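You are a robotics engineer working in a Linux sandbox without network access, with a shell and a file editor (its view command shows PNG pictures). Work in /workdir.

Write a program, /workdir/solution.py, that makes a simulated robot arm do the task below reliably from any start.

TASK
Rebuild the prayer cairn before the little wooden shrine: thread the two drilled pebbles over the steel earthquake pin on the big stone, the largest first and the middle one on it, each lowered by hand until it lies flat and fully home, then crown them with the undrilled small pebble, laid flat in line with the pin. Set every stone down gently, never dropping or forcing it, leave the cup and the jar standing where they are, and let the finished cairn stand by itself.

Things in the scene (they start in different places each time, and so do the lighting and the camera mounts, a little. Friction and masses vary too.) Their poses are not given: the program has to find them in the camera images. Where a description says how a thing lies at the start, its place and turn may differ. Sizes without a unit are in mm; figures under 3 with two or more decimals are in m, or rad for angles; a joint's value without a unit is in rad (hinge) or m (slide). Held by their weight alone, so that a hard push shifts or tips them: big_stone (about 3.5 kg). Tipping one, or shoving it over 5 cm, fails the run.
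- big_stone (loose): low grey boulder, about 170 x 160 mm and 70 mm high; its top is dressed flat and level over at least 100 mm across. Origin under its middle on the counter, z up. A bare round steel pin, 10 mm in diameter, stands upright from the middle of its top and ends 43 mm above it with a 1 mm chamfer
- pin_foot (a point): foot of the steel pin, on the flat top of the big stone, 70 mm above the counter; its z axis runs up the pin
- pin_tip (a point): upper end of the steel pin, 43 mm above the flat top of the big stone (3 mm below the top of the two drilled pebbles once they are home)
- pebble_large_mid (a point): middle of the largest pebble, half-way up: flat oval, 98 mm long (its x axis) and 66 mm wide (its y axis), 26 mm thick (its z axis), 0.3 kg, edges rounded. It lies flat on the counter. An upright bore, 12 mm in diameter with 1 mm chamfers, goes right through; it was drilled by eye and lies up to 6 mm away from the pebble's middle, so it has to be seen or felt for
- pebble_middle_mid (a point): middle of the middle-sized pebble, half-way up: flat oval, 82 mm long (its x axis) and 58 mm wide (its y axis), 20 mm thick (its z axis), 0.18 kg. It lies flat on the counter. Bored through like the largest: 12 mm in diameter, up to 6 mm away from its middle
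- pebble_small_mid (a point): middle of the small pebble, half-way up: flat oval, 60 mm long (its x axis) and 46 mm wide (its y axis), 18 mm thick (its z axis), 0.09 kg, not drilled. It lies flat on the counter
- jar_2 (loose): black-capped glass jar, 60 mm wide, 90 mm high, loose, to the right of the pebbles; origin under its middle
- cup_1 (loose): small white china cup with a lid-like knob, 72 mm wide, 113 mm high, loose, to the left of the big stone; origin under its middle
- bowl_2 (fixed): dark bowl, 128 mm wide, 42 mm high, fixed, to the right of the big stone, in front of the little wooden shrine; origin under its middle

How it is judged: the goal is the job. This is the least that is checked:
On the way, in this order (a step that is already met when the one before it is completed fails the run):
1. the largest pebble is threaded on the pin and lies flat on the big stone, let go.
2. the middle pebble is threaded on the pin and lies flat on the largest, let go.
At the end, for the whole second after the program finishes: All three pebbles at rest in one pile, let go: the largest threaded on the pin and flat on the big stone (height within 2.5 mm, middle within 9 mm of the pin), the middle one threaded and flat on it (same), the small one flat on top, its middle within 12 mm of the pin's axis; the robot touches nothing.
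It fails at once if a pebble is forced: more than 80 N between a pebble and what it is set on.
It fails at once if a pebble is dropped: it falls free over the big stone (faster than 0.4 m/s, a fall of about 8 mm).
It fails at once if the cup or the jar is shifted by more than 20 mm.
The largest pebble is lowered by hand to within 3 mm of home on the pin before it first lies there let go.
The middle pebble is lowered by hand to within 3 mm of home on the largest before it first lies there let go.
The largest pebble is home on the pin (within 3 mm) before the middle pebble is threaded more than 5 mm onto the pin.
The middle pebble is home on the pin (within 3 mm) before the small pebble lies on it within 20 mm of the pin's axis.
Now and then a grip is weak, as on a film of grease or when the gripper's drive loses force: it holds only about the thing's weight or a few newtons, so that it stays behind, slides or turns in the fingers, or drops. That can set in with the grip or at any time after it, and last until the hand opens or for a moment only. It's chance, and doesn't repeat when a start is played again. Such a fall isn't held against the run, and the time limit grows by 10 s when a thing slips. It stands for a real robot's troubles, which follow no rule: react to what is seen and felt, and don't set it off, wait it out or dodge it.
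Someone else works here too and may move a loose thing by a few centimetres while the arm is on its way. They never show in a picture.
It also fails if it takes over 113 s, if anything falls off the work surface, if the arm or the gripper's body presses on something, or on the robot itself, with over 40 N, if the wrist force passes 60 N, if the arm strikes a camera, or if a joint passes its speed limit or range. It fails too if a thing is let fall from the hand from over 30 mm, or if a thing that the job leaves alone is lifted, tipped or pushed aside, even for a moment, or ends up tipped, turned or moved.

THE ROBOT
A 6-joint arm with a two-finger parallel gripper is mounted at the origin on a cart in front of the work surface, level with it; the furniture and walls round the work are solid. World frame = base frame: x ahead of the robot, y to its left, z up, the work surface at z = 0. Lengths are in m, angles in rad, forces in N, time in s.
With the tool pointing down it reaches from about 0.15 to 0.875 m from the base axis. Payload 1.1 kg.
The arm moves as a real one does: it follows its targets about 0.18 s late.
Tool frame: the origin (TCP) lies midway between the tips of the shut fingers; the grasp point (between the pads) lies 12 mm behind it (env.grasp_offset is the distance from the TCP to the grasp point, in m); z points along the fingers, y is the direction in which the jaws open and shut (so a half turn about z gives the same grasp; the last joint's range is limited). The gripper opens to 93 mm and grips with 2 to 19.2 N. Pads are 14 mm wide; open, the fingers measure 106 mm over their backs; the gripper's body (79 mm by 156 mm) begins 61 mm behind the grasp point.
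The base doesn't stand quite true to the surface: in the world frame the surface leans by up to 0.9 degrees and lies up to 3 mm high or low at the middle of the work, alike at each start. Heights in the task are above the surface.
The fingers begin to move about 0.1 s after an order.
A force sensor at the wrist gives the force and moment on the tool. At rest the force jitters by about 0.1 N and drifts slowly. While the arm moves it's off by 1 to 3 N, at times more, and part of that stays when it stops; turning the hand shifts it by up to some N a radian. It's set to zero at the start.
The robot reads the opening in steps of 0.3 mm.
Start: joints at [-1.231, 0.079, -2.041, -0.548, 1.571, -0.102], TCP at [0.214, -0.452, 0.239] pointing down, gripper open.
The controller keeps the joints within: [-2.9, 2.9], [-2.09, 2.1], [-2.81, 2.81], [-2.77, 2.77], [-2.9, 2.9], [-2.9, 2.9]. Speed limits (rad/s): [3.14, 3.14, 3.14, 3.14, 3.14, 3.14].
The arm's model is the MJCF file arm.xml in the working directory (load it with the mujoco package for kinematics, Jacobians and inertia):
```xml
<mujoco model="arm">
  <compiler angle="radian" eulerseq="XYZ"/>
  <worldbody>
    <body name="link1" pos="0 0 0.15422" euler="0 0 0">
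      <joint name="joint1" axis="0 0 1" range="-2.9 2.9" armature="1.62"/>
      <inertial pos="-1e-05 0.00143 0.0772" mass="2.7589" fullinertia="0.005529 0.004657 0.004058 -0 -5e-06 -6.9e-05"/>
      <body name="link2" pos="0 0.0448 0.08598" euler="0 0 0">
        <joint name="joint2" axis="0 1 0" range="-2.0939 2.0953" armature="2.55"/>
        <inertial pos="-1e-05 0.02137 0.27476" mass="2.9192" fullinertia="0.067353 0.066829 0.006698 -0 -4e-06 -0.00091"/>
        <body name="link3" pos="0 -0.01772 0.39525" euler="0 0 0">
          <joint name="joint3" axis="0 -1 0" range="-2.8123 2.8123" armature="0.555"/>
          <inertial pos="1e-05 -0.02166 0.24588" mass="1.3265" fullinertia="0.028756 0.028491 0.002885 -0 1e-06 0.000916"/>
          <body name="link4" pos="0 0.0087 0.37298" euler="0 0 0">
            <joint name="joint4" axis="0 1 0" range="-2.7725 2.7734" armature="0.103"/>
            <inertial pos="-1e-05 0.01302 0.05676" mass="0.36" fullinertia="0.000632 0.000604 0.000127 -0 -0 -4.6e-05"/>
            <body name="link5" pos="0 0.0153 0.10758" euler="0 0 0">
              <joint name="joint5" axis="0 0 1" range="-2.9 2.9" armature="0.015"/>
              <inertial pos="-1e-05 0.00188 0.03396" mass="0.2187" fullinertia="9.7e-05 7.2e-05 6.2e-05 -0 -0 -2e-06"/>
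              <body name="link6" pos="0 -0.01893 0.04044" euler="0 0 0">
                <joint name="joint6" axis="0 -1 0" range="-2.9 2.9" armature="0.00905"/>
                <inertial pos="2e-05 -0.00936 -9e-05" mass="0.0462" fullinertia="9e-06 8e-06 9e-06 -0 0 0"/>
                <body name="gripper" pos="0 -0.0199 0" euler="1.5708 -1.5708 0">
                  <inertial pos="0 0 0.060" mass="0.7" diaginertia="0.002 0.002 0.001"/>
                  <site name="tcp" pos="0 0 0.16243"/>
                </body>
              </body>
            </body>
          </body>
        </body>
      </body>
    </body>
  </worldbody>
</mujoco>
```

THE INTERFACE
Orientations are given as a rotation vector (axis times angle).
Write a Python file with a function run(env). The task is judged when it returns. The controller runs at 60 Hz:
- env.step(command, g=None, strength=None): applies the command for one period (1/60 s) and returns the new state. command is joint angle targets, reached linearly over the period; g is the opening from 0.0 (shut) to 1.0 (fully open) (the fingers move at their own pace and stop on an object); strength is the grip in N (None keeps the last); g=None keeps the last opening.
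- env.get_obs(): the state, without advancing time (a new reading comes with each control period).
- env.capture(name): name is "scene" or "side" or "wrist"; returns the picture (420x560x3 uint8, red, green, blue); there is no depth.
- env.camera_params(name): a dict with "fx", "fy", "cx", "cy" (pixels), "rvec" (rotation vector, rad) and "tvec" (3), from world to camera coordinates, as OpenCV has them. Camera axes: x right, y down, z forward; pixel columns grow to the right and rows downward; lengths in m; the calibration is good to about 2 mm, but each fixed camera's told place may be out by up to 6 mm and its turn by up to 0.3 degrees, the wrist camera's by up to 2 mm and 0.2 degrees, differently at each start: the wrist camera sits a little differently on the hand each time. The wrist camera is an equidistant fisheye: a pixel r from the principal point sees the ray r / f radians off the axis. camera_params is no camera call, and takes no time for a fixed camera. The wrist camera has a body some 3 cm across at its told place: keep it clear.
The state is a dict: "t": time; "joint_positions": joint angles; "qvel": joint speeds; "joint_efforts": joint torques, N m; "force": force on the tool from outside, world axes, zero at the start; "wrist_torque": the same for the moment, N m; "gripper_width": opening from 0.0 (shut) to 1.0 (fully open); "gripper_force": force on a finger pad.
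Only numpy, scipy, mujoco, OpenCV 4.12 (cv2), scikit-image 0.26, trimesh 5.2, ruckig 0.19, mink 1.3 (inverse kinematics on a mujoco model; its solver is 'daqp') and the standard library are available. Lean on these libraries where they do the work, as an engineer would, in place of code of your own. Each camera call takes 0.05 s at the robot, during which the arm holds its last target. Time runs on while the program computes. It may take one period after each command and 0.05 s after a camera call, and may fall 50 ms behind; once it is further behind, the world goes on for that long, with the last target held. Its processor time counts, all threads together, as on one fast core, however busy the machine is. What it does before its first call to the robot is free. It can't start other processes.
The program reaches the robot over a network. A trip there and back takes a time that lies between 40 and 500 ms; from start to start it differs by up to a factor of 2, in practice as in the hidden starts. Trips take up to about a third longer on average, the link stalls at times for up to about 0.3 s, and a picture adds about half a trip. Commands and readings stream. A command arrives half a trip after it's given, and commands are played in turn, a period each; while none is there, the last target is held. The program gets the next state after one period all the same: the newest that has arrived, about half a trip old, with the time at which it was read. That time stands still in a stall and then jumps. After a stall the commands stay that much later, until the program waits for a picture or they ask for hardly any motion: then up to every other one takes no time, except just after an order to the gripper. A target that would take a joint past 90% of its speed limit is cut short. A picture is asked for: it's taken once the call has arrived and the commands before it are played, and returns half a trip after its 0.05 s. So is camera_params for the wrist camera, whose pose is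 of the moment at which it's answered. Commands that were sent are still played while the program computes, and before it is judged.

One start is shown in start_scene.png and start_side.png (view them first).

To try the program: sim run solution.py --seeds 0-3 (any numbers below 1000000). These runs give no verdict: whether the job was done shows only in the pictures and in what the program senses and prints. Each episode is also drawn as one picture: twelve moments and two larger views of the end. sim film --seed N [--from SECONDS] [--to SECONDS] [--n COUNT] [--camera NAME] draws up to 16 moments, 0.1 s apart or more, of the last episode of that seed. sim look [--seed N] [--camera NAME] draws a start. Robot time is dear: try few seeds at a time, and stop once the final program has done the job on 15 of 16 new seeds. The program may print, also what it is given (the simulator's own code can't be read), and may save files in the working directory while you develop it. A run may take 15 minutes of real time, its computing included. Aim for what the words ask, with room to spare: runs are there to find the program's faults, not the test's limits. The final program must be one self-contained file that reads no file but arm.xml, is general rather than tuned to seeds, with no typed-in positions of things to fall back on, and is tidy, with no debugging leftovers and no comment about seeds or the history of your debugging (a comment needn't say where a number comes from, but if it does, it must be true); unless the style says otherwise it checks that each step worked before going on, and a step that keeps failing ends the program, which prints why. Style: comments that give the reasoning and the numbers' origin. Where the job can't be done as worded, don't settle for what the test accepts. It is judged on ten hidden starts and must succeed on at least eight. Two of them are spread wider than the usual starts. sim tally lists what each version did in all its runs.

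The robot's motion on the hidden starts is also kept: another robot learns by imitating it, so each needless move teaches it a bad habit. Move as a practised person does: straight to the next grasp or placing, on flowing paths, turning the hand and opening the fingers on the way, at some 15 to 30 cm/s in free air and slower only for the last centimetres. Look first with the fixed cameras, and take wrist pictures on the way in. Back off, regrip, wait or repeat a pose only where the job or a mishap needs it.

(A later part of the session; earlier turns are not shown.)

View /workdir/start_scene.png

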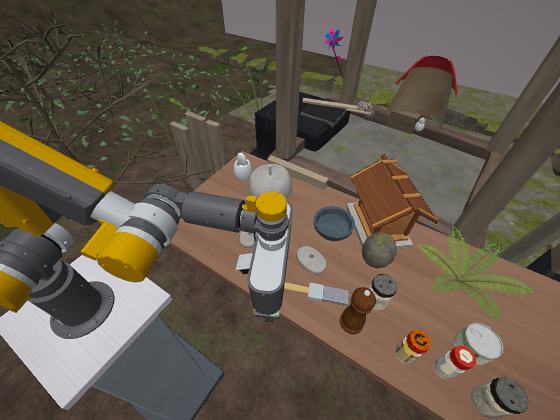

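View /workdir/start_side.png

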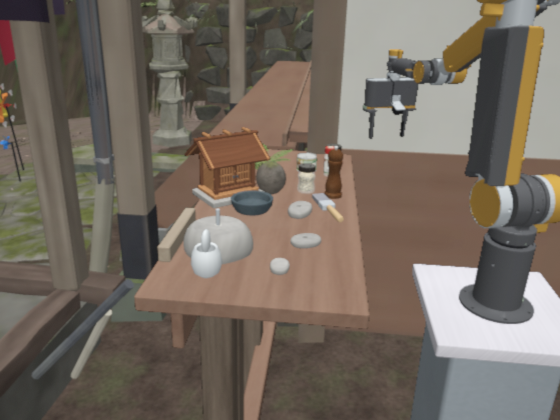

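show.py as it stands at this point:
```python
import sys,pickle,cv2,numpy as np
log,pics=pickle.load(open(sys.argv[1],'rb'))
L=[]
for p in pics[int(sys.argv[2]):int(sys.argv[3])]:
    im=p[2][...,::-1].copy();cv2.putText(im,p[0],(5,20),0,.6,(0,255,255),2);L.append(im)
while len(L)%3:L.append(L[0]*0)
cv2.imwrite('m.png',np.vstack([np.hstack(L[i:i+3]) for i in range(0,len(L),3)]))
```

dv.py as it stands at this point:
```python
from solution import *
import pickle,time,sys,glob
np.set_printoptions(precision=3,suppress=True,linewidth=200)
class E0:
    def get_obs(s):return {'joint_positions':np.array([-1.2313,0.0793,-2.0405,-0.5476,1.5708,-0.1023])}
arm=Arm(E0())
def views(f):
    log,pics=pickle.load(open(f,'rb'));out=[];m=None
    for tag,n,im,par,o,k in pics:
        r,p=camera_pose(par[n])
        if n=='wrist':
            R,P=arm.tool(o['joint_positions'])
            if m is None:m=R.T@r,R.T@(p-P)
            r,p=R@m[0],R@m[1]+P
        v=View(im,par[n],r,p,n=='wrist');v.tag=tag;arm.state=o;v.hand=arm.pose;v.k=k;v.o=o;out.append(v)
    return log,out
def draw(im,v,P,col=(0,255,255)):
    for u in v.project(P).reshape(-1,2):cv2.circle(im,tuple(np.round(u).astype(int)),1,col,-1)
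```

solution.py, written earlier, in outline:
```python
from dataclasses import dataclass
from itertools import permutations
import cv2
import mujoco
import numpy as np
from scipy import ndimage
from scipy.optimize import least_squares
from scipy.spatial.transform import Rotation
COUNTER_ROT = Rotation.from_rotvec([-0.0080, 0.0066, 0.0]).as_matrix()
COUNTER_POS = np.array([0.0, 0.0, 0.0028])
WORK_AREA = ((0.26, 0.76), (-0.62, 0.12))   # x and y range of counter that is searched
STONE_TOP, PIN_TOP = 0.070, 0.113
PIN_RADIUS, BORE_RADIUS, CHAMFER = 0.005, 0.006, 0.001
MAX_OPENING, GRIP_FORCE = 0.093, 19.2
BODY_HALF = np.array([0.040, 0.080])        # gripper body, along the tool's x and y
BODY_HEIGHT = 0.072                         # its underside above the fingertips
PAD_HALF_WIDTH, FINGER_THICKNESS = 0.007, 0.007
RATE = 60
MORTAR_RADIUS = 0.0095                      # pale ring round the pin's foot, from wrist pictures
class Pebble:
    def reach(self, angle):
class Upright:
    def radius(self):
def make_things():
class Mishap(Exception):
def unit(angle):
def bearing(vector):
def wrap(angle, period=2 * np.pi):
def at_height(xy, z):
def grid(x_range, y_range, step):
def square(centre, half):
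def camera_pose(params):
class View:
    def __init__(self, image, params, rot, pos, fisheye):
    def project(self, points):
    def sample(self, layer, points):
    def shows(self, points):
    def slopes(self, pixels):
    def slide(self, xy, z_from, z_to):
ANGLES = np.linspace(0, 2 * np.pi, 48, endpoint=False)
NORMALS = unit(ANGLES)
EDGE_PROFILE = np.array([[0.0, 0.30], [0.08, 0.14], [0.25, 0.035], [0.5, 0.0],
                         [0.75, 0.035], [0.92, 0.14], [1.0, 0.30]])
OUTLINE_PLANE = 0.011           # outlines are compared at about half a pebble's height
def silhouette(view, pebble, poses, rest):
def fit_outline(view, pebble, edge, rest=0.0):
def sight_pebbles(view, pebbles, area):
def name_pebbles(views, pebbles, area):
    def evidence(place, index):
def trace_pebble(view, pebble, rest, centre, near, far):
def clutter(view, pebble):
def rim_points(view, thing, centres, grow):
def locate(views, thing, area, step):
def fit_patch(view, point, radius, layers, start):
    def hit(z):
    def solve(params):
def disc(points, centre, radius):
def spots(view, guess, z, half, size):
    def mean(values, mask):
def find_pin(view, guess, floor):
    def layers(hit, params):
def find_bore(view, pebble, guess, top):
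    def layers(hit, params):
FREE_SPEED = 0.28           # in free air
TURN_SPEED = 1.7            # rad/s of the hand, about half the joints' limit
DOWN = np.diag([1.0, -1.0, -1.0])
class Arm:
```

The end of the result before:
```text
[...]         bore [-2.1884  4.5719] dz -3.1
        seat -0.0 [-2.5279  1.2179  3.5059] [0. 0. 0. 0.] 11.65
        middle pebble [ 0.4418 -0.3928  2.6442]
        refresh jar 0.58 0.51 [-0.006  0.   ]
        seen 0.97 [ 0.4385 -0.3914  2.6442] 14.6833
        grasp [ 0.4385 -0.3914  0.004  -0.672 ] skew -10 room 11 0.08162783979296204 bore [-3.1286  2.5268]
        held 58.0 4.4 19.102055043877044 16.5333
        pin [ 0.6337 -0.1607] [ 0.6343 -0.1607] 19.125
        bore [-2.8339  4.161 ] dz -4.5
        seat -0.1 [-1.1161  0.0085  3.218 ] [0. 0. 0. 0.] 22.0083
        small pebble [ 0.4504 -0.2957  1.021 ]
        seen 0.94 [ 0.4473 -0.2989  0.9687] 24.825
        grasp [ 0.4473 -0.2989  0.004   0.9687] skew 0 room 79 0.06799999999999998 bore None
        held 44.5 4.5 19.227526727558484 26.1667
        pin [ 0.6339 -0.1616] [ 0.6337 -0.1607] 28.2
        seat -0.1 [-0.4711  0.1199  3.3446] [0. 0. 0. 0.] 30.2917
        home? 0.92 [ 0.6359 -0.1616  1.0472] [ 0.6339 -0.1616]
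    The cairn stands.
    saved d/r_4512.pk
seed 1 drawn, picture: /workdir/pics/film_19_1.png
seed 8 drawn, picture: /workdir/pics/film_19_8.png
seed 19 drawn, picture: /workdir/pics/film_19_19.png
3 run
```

```bash
cd /workdir; python show.py d/r_3118.pk 3 12; python tr.py d/r_3118.pk 21 24 8
```

View /workdir/m.png

View /workdir/pics/film_19_19.png

```text
21.02 [ 664.6 -205.8  101.5] [ 665.3 -206.   114.2] g 0 57.1 19.2 [ 0.5 -0.  -1.1] [ 0.01 -0.   -0.01]
21.17 [ 664.6 -205.8  100.6] [ 664.9 -205.9  110.2] g 0 57.1 19.2 [ 0.8 -0.2 -1.4] [ 0.01 -0.   -0.02]
21.30 [ 664.6 -205.8  100.2] [ 664.7 -205.8  106.4] g 0 57.1 19.2 [ 0.6  0.3 -1.5] [ 0.02 -0.   -0.01]
21.42 [ 664.6 -205.8   99.8] [ 664.7 -205.8  104. ] g 0 57.1 19.2 [ 0.7  0.1 -1.7] [ 0.01 -0.01 -0.01]
21.56 [ 664.6 -205.8   99.4] [ 664.7 -205.8  101.8] g 0 57.1 19.2 [ 0.6  0.1 -1.5] [ 0.02 -0.01 -0.  ]
21.69 [ 664.6 -205.8   99. ] [ 664.7 -205.8  100.8] g 0 57.1 19.2 [ 0.6  0.3 -1.6] [ 0.01 -0.01 -0.01]
21.82 [ 664.6 -205.8   98.6] [ 664.7 -205.8  100.4] g 0 57.1 19.2 [ 0.6  0.1 -1.3] [ 0.01 -0.   -0.01]
21.97 [ 664.6 -205.8   98.2] [ 664.7 -205.8   99.9] g 0 57.1 19.2 [ 0.6 -0.1 -1.4] [ 0.02 -0.01 -0.  ]
22.08 [ 664.6 -205.8   97.8] [ 664.6 -206.    99.5] g 0 57.1 19.2 [ 0.6  0.  -1.5] [ 0.01 -0.01 -0.  ]
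22.22 [ 664.6 -205.9   97.4] [ 664.6 -206.    99.1] g 0 57.1 19.2 [ 0.4 -0.3 -1.3] [ 0.01 -0.01  0.  ]
22.37 [ 664.6 -205.9   97. ] [ 664.6 -206.    98.6] g 0 57.1 19.2 [ 0.6 -0.  -1.5] [ 0.01  0.01 -0.01]
22.50 [ 664.6 -205.9   96.6] [ 664.6 -206.    98.2] g 0 57.1 19.2 [ 0.8  0.2 -1.5] [ 0.01 -0.01 -0.01]
22.62 [ 664.6 -205.9   96.2] [ 664.6 -206.    97.8] g 0 57.1 19.2 [ 0.6 -0.  -1.3] [ 0.01  0.   -0.01]
22.75 [ 664.6 -205.9   95.8] [ 664.6 -206.    97.4] g 0 57.1 19.2 [ 0.7 -0.1 -1.4] [ 0.01 -0.   -0.  ]
22.88 [ 664.6 -205.9   95.4] [ 664.6 -206.    97. ] g 0 57.1 19.2 [ 0.5  0.  -1.3] [ 0.02 -0.01 -0.01]
23.02 [ 664.6 -205.9   95.1] [ 664.6 -206.    96.6] g 0 57.1 19.2 [ 0.5  0.1 -1.3] [ 0.01 -0.    0.  ]
23.16 [ 664.6 -205.9   95. ] [ 664.6 -206.    96.2] g 0 57.1 19.2 [ 0.6  0.2 -1.2] [ 0.02  0.01 -0.01]
23.29 [ 664.6 -205.9   95. ] [ 664.6 -206.    95.8] g 0 57.1 19.2 [ 0.6  0.3 -1.4] [ 0.02 -0.   -0.01]
23.41 [ 664.6 -205.9   95. ] [ 664.6 -206.    95.4] g 0 57.1 19.2 [ 0.5  0.1 -1.4] [ 0.   -0.01 -0.01]
23.56 [ 664.6 -205.9   95.4] [ 664.6 -205.9   95.1] g 0 57.1 19.2 [ 0.5  0.1 -1.3] [ 0.01 -0.01 -0.01]
23.66 [ 664.7 -205.8  103.1] [ 664.6 -205.9   95. ] g 0 57.1 19.2 [ 0.6 -0.1 -1.5] [ 0.01 -0.01 -0.  ]
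23.79 [ 664.3 -205.8  123.1] [ 664.6 -205.9   95. ] g 0 57.1 19.2 [ 0.6  0.2 -1.4] [ 0.01 -0.   -0.  ]
23.95 [ 652.9 -208.1  137.5] [ 663.5 -205.5   95.7] g 0 57.1 19.2 [ 0.6 -0.3 -1.9] [ 0.01 -0.02 -0.02]
```

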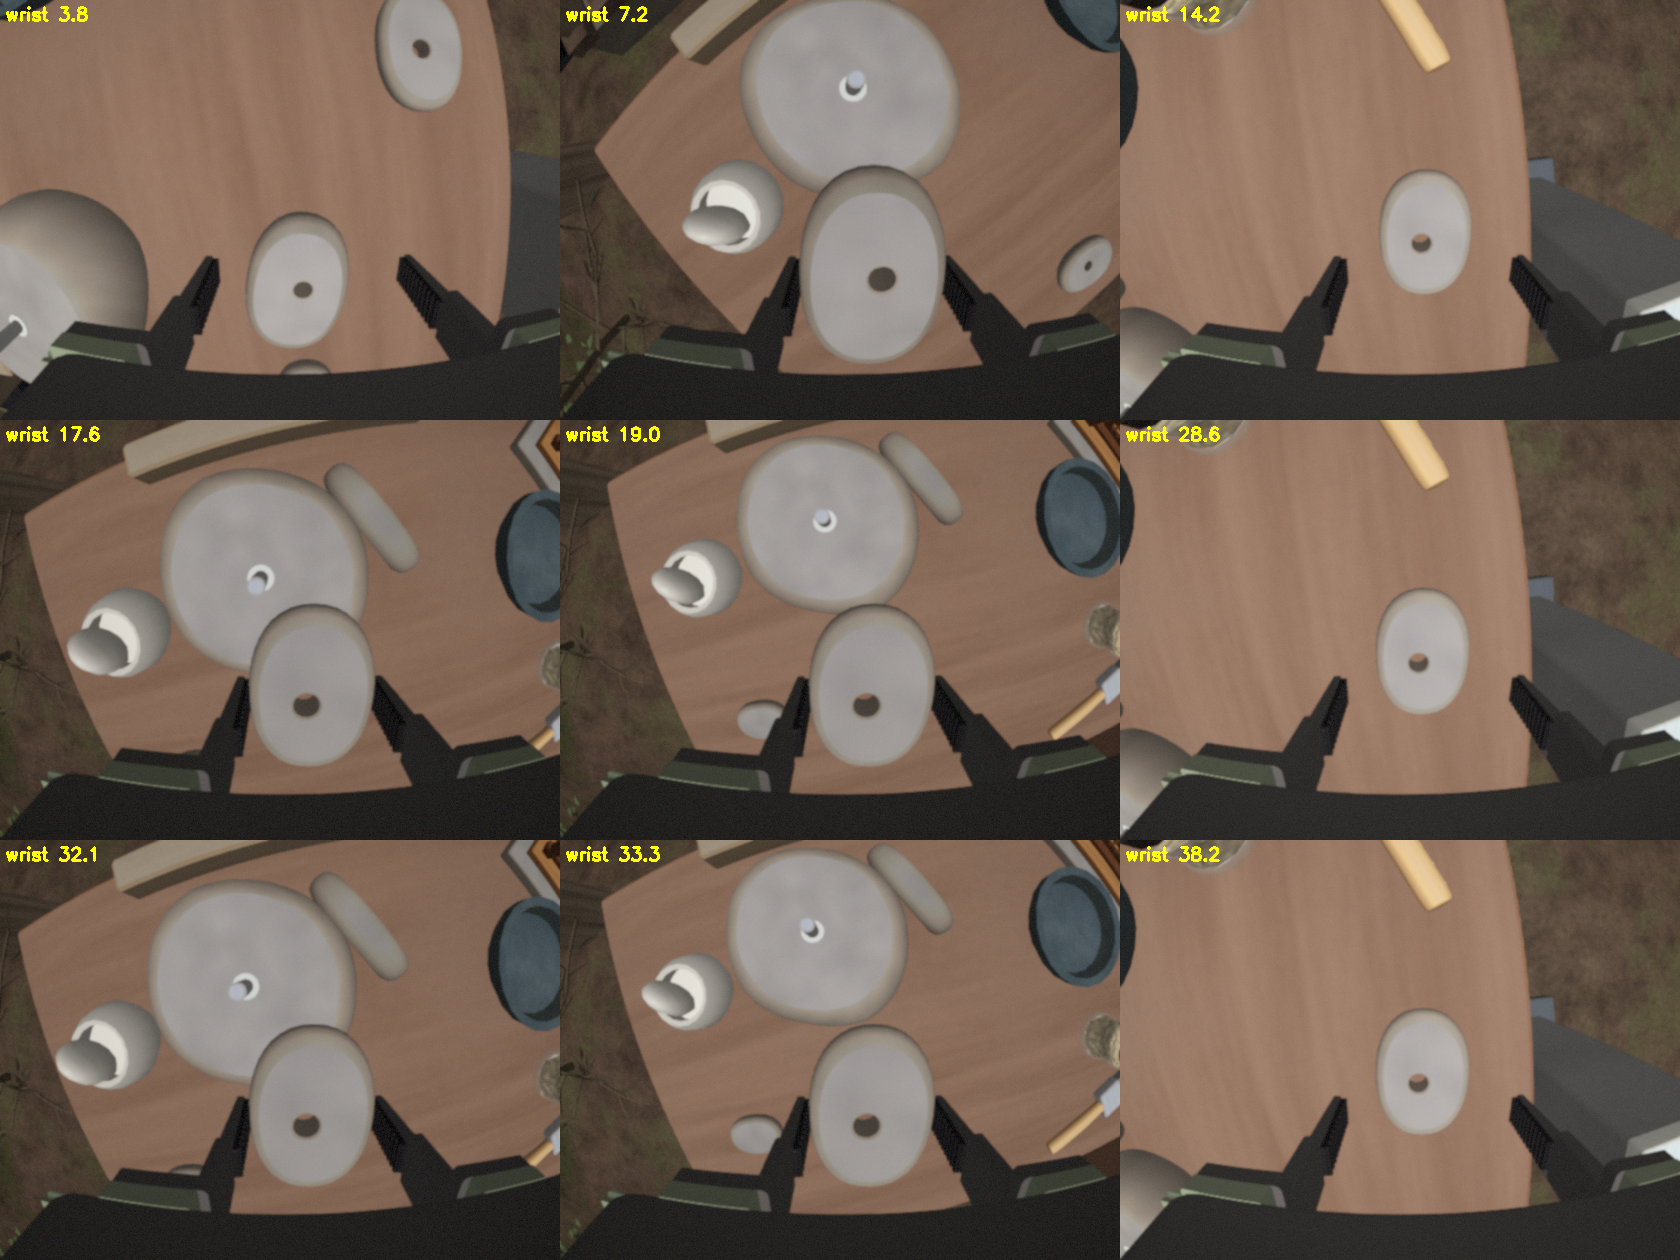

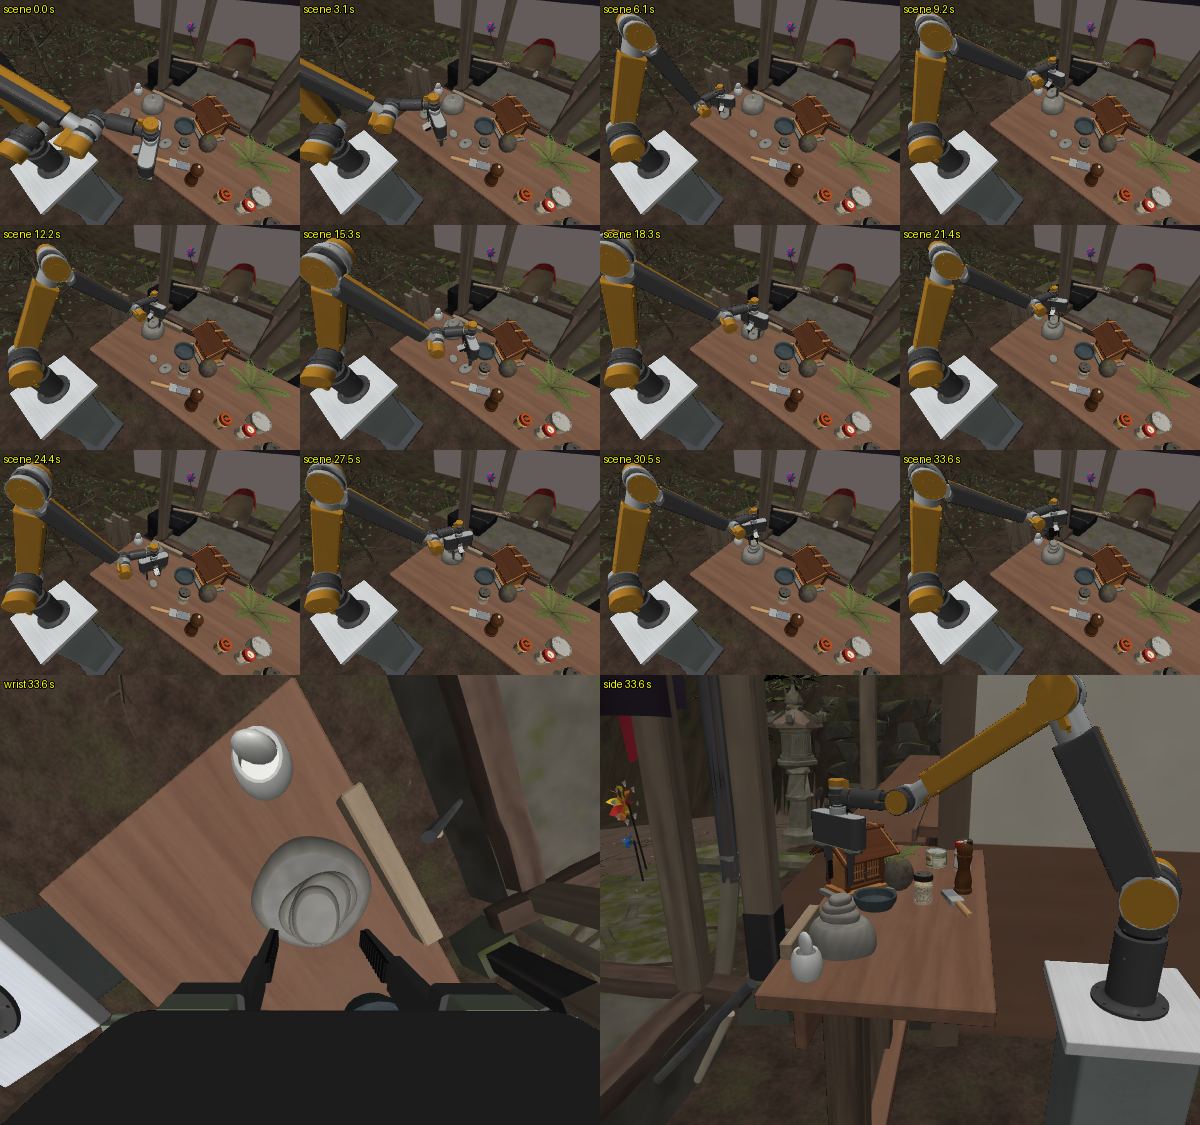

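```bash
cd /workdir; cat > t2.py <<'E'
from dv import *
import solution as S
fp=S.fit_patch
def spy(v,p,r,l,s):
    o=fp(v,p,r,l,s);print('     ',(p[:2]*1e3).round(),(o[0]*1e3).round(1),round(o[1],2),o[2].round(2));return o
S.fit_patch=spy
L=[]
for f,items in(('d/r_3118.pk',[(4,.07,(.632,-.164)),(6,.07,(.632,-.164)),(6,.096,(.632,-.164))]),('d/r_99bd.pk',[(4,.07,(.632,-.164)),(6,.096,(.637,-.158)),(7,.096,(.637,-.158)),(6,.116,(.637,-.158)),(9,.116,(.637,-.158)),(9,.096,(.637,-.158))]),('d/r_4512.pk',[(4,.07,(.632,-.164)),(6,.096,(.637,-.158)),(8,.116,(.637,-.158))])):
    log,vs=views(f)
    for i,fl,g in items:
        print(f,i,fl);print(find_pin(vs[i],np.array(g),fl));u,w=vs[i].project(np.array([*g,.1])).astype(int)
        L.append(cv2.resize(vs[i].rgb[max(w-40,0):,u-40:u+40,::-1][:80],None,fx=5,fy=5,interpolation=cv2.INTER_NEAREST))
cv2.imwrite('m.png',np.vstack([np.hstack(L[i:i+4]) for i in(0,4,8)]).astype('u1'))
E
python t2.py
```

View /workdir/m.png

```text
d/r_3118.pk 4 0.07
      [ 629. -153.] [ 629.8 -150.6] 0.51 [ 0.06  0.24  0.42 -0.21]
      [ 585. -132.] [ 583.6 -131.8] 0.29 [-0.12 -0.34 -0.02 -0.08]
      [ 673. -191.] [ 673.7 -193.6] 0.78 [ 0.05  0.07 -0.   -0.  ]
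[ 0.674 -0.194]
d/r_3118.pk 6 0.07
      [ 630. -154.] [ 631.8 -154.4] 0.89 [ 0.3  -0.34  0.14  0.17]
[ 0.632 -0.154]
d/r_3118.pk 6 0.096
      [ 634. -157.] [ 635.7 -158.2  635.1 -157.6] 0.57 [ 0.63  0.23  0.31 -0.19]
      [ 574. -127.] [ 570.9 -126.5  574.6 -127.9] 0.84 [-0.62 -0.8  -0.73 -0.66]
[ 0.571 -0.127]
d/r_99bd.pk 4 0.07
      [ 635. -160.] [ 637.4 -158. ] 0.94 [ 0.18 -0.4  -0.02  0.04]
[ 0.637 -0.158]
d/r_99bd.pk 6 0.096
      [ 635. -159.] [ 635.7 -159.2  637.1 -160.2] 0.83 [-0.15 -0.36 -0.04  0.1 ]
[ 0.636 -0.159]
d/r_99bd.pk 7 0.096
      [ 634. -159.] [ 635.5 -159.3  636.5 -159.6] 0.95 [-0.32 -0.36 -0.    0.1 ]
[ 0.635 -0.159]
d/r_99bd.pk 6 0.116
      [ 632. -160.] [ 630.3 -161.9] 0.28 [ 0.05 -0.13]
      [ 704. -148.] [ 702.7 -145.4] 0.25 [0.22 0.23]
      [ 596. -165.] [ 596.6 -164.5] 0.28 [-0.03 -0.13]
None
d/r_99bd.pk 9 0.116
      [ 638. -156.] [ 637.3 -157.5] 0.77 [-0.37  0.12]
[ 0.637 -0.158]
d/r_99bd.pk 9 0.096
      [ 640. -158.] [ 641.  -160.2  642.8 -159.3] 0.4 [-0.3   0.17 -0.04 -0.17]
      [ 628. -123.] [ 628.9 -123.9  621.7 -124.1] 0.5 [-0.19 -0.23 -0.06 -0.22]
      [ 615. -140.] [ 614.1 -139.1  615.1 -140.3] 0.21 [-0.01 -0.24  0.03 -0.18]
None
d/r_4512.pk 4 0.07
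      [ 633. -163.] [ 634.6 -161. ] 0.92 [ 0.29 -0.39  0.15  0.22]
[ 0.635 -0.161]
d/r_4512.pk 6 0.096
      [ 635. -160.] [ 634.  -160.1  634.4 -161.5] 0.9 [-0.22 -0.39  0.09  0.23]
[ 0.634 -0.16 ]
d/r_4512.pk 8 0.116
      [ 637. -161.] [ 634.4 -161.3] 0.77 [-0.43  0.19]
[ 0.634 -0.161]
```

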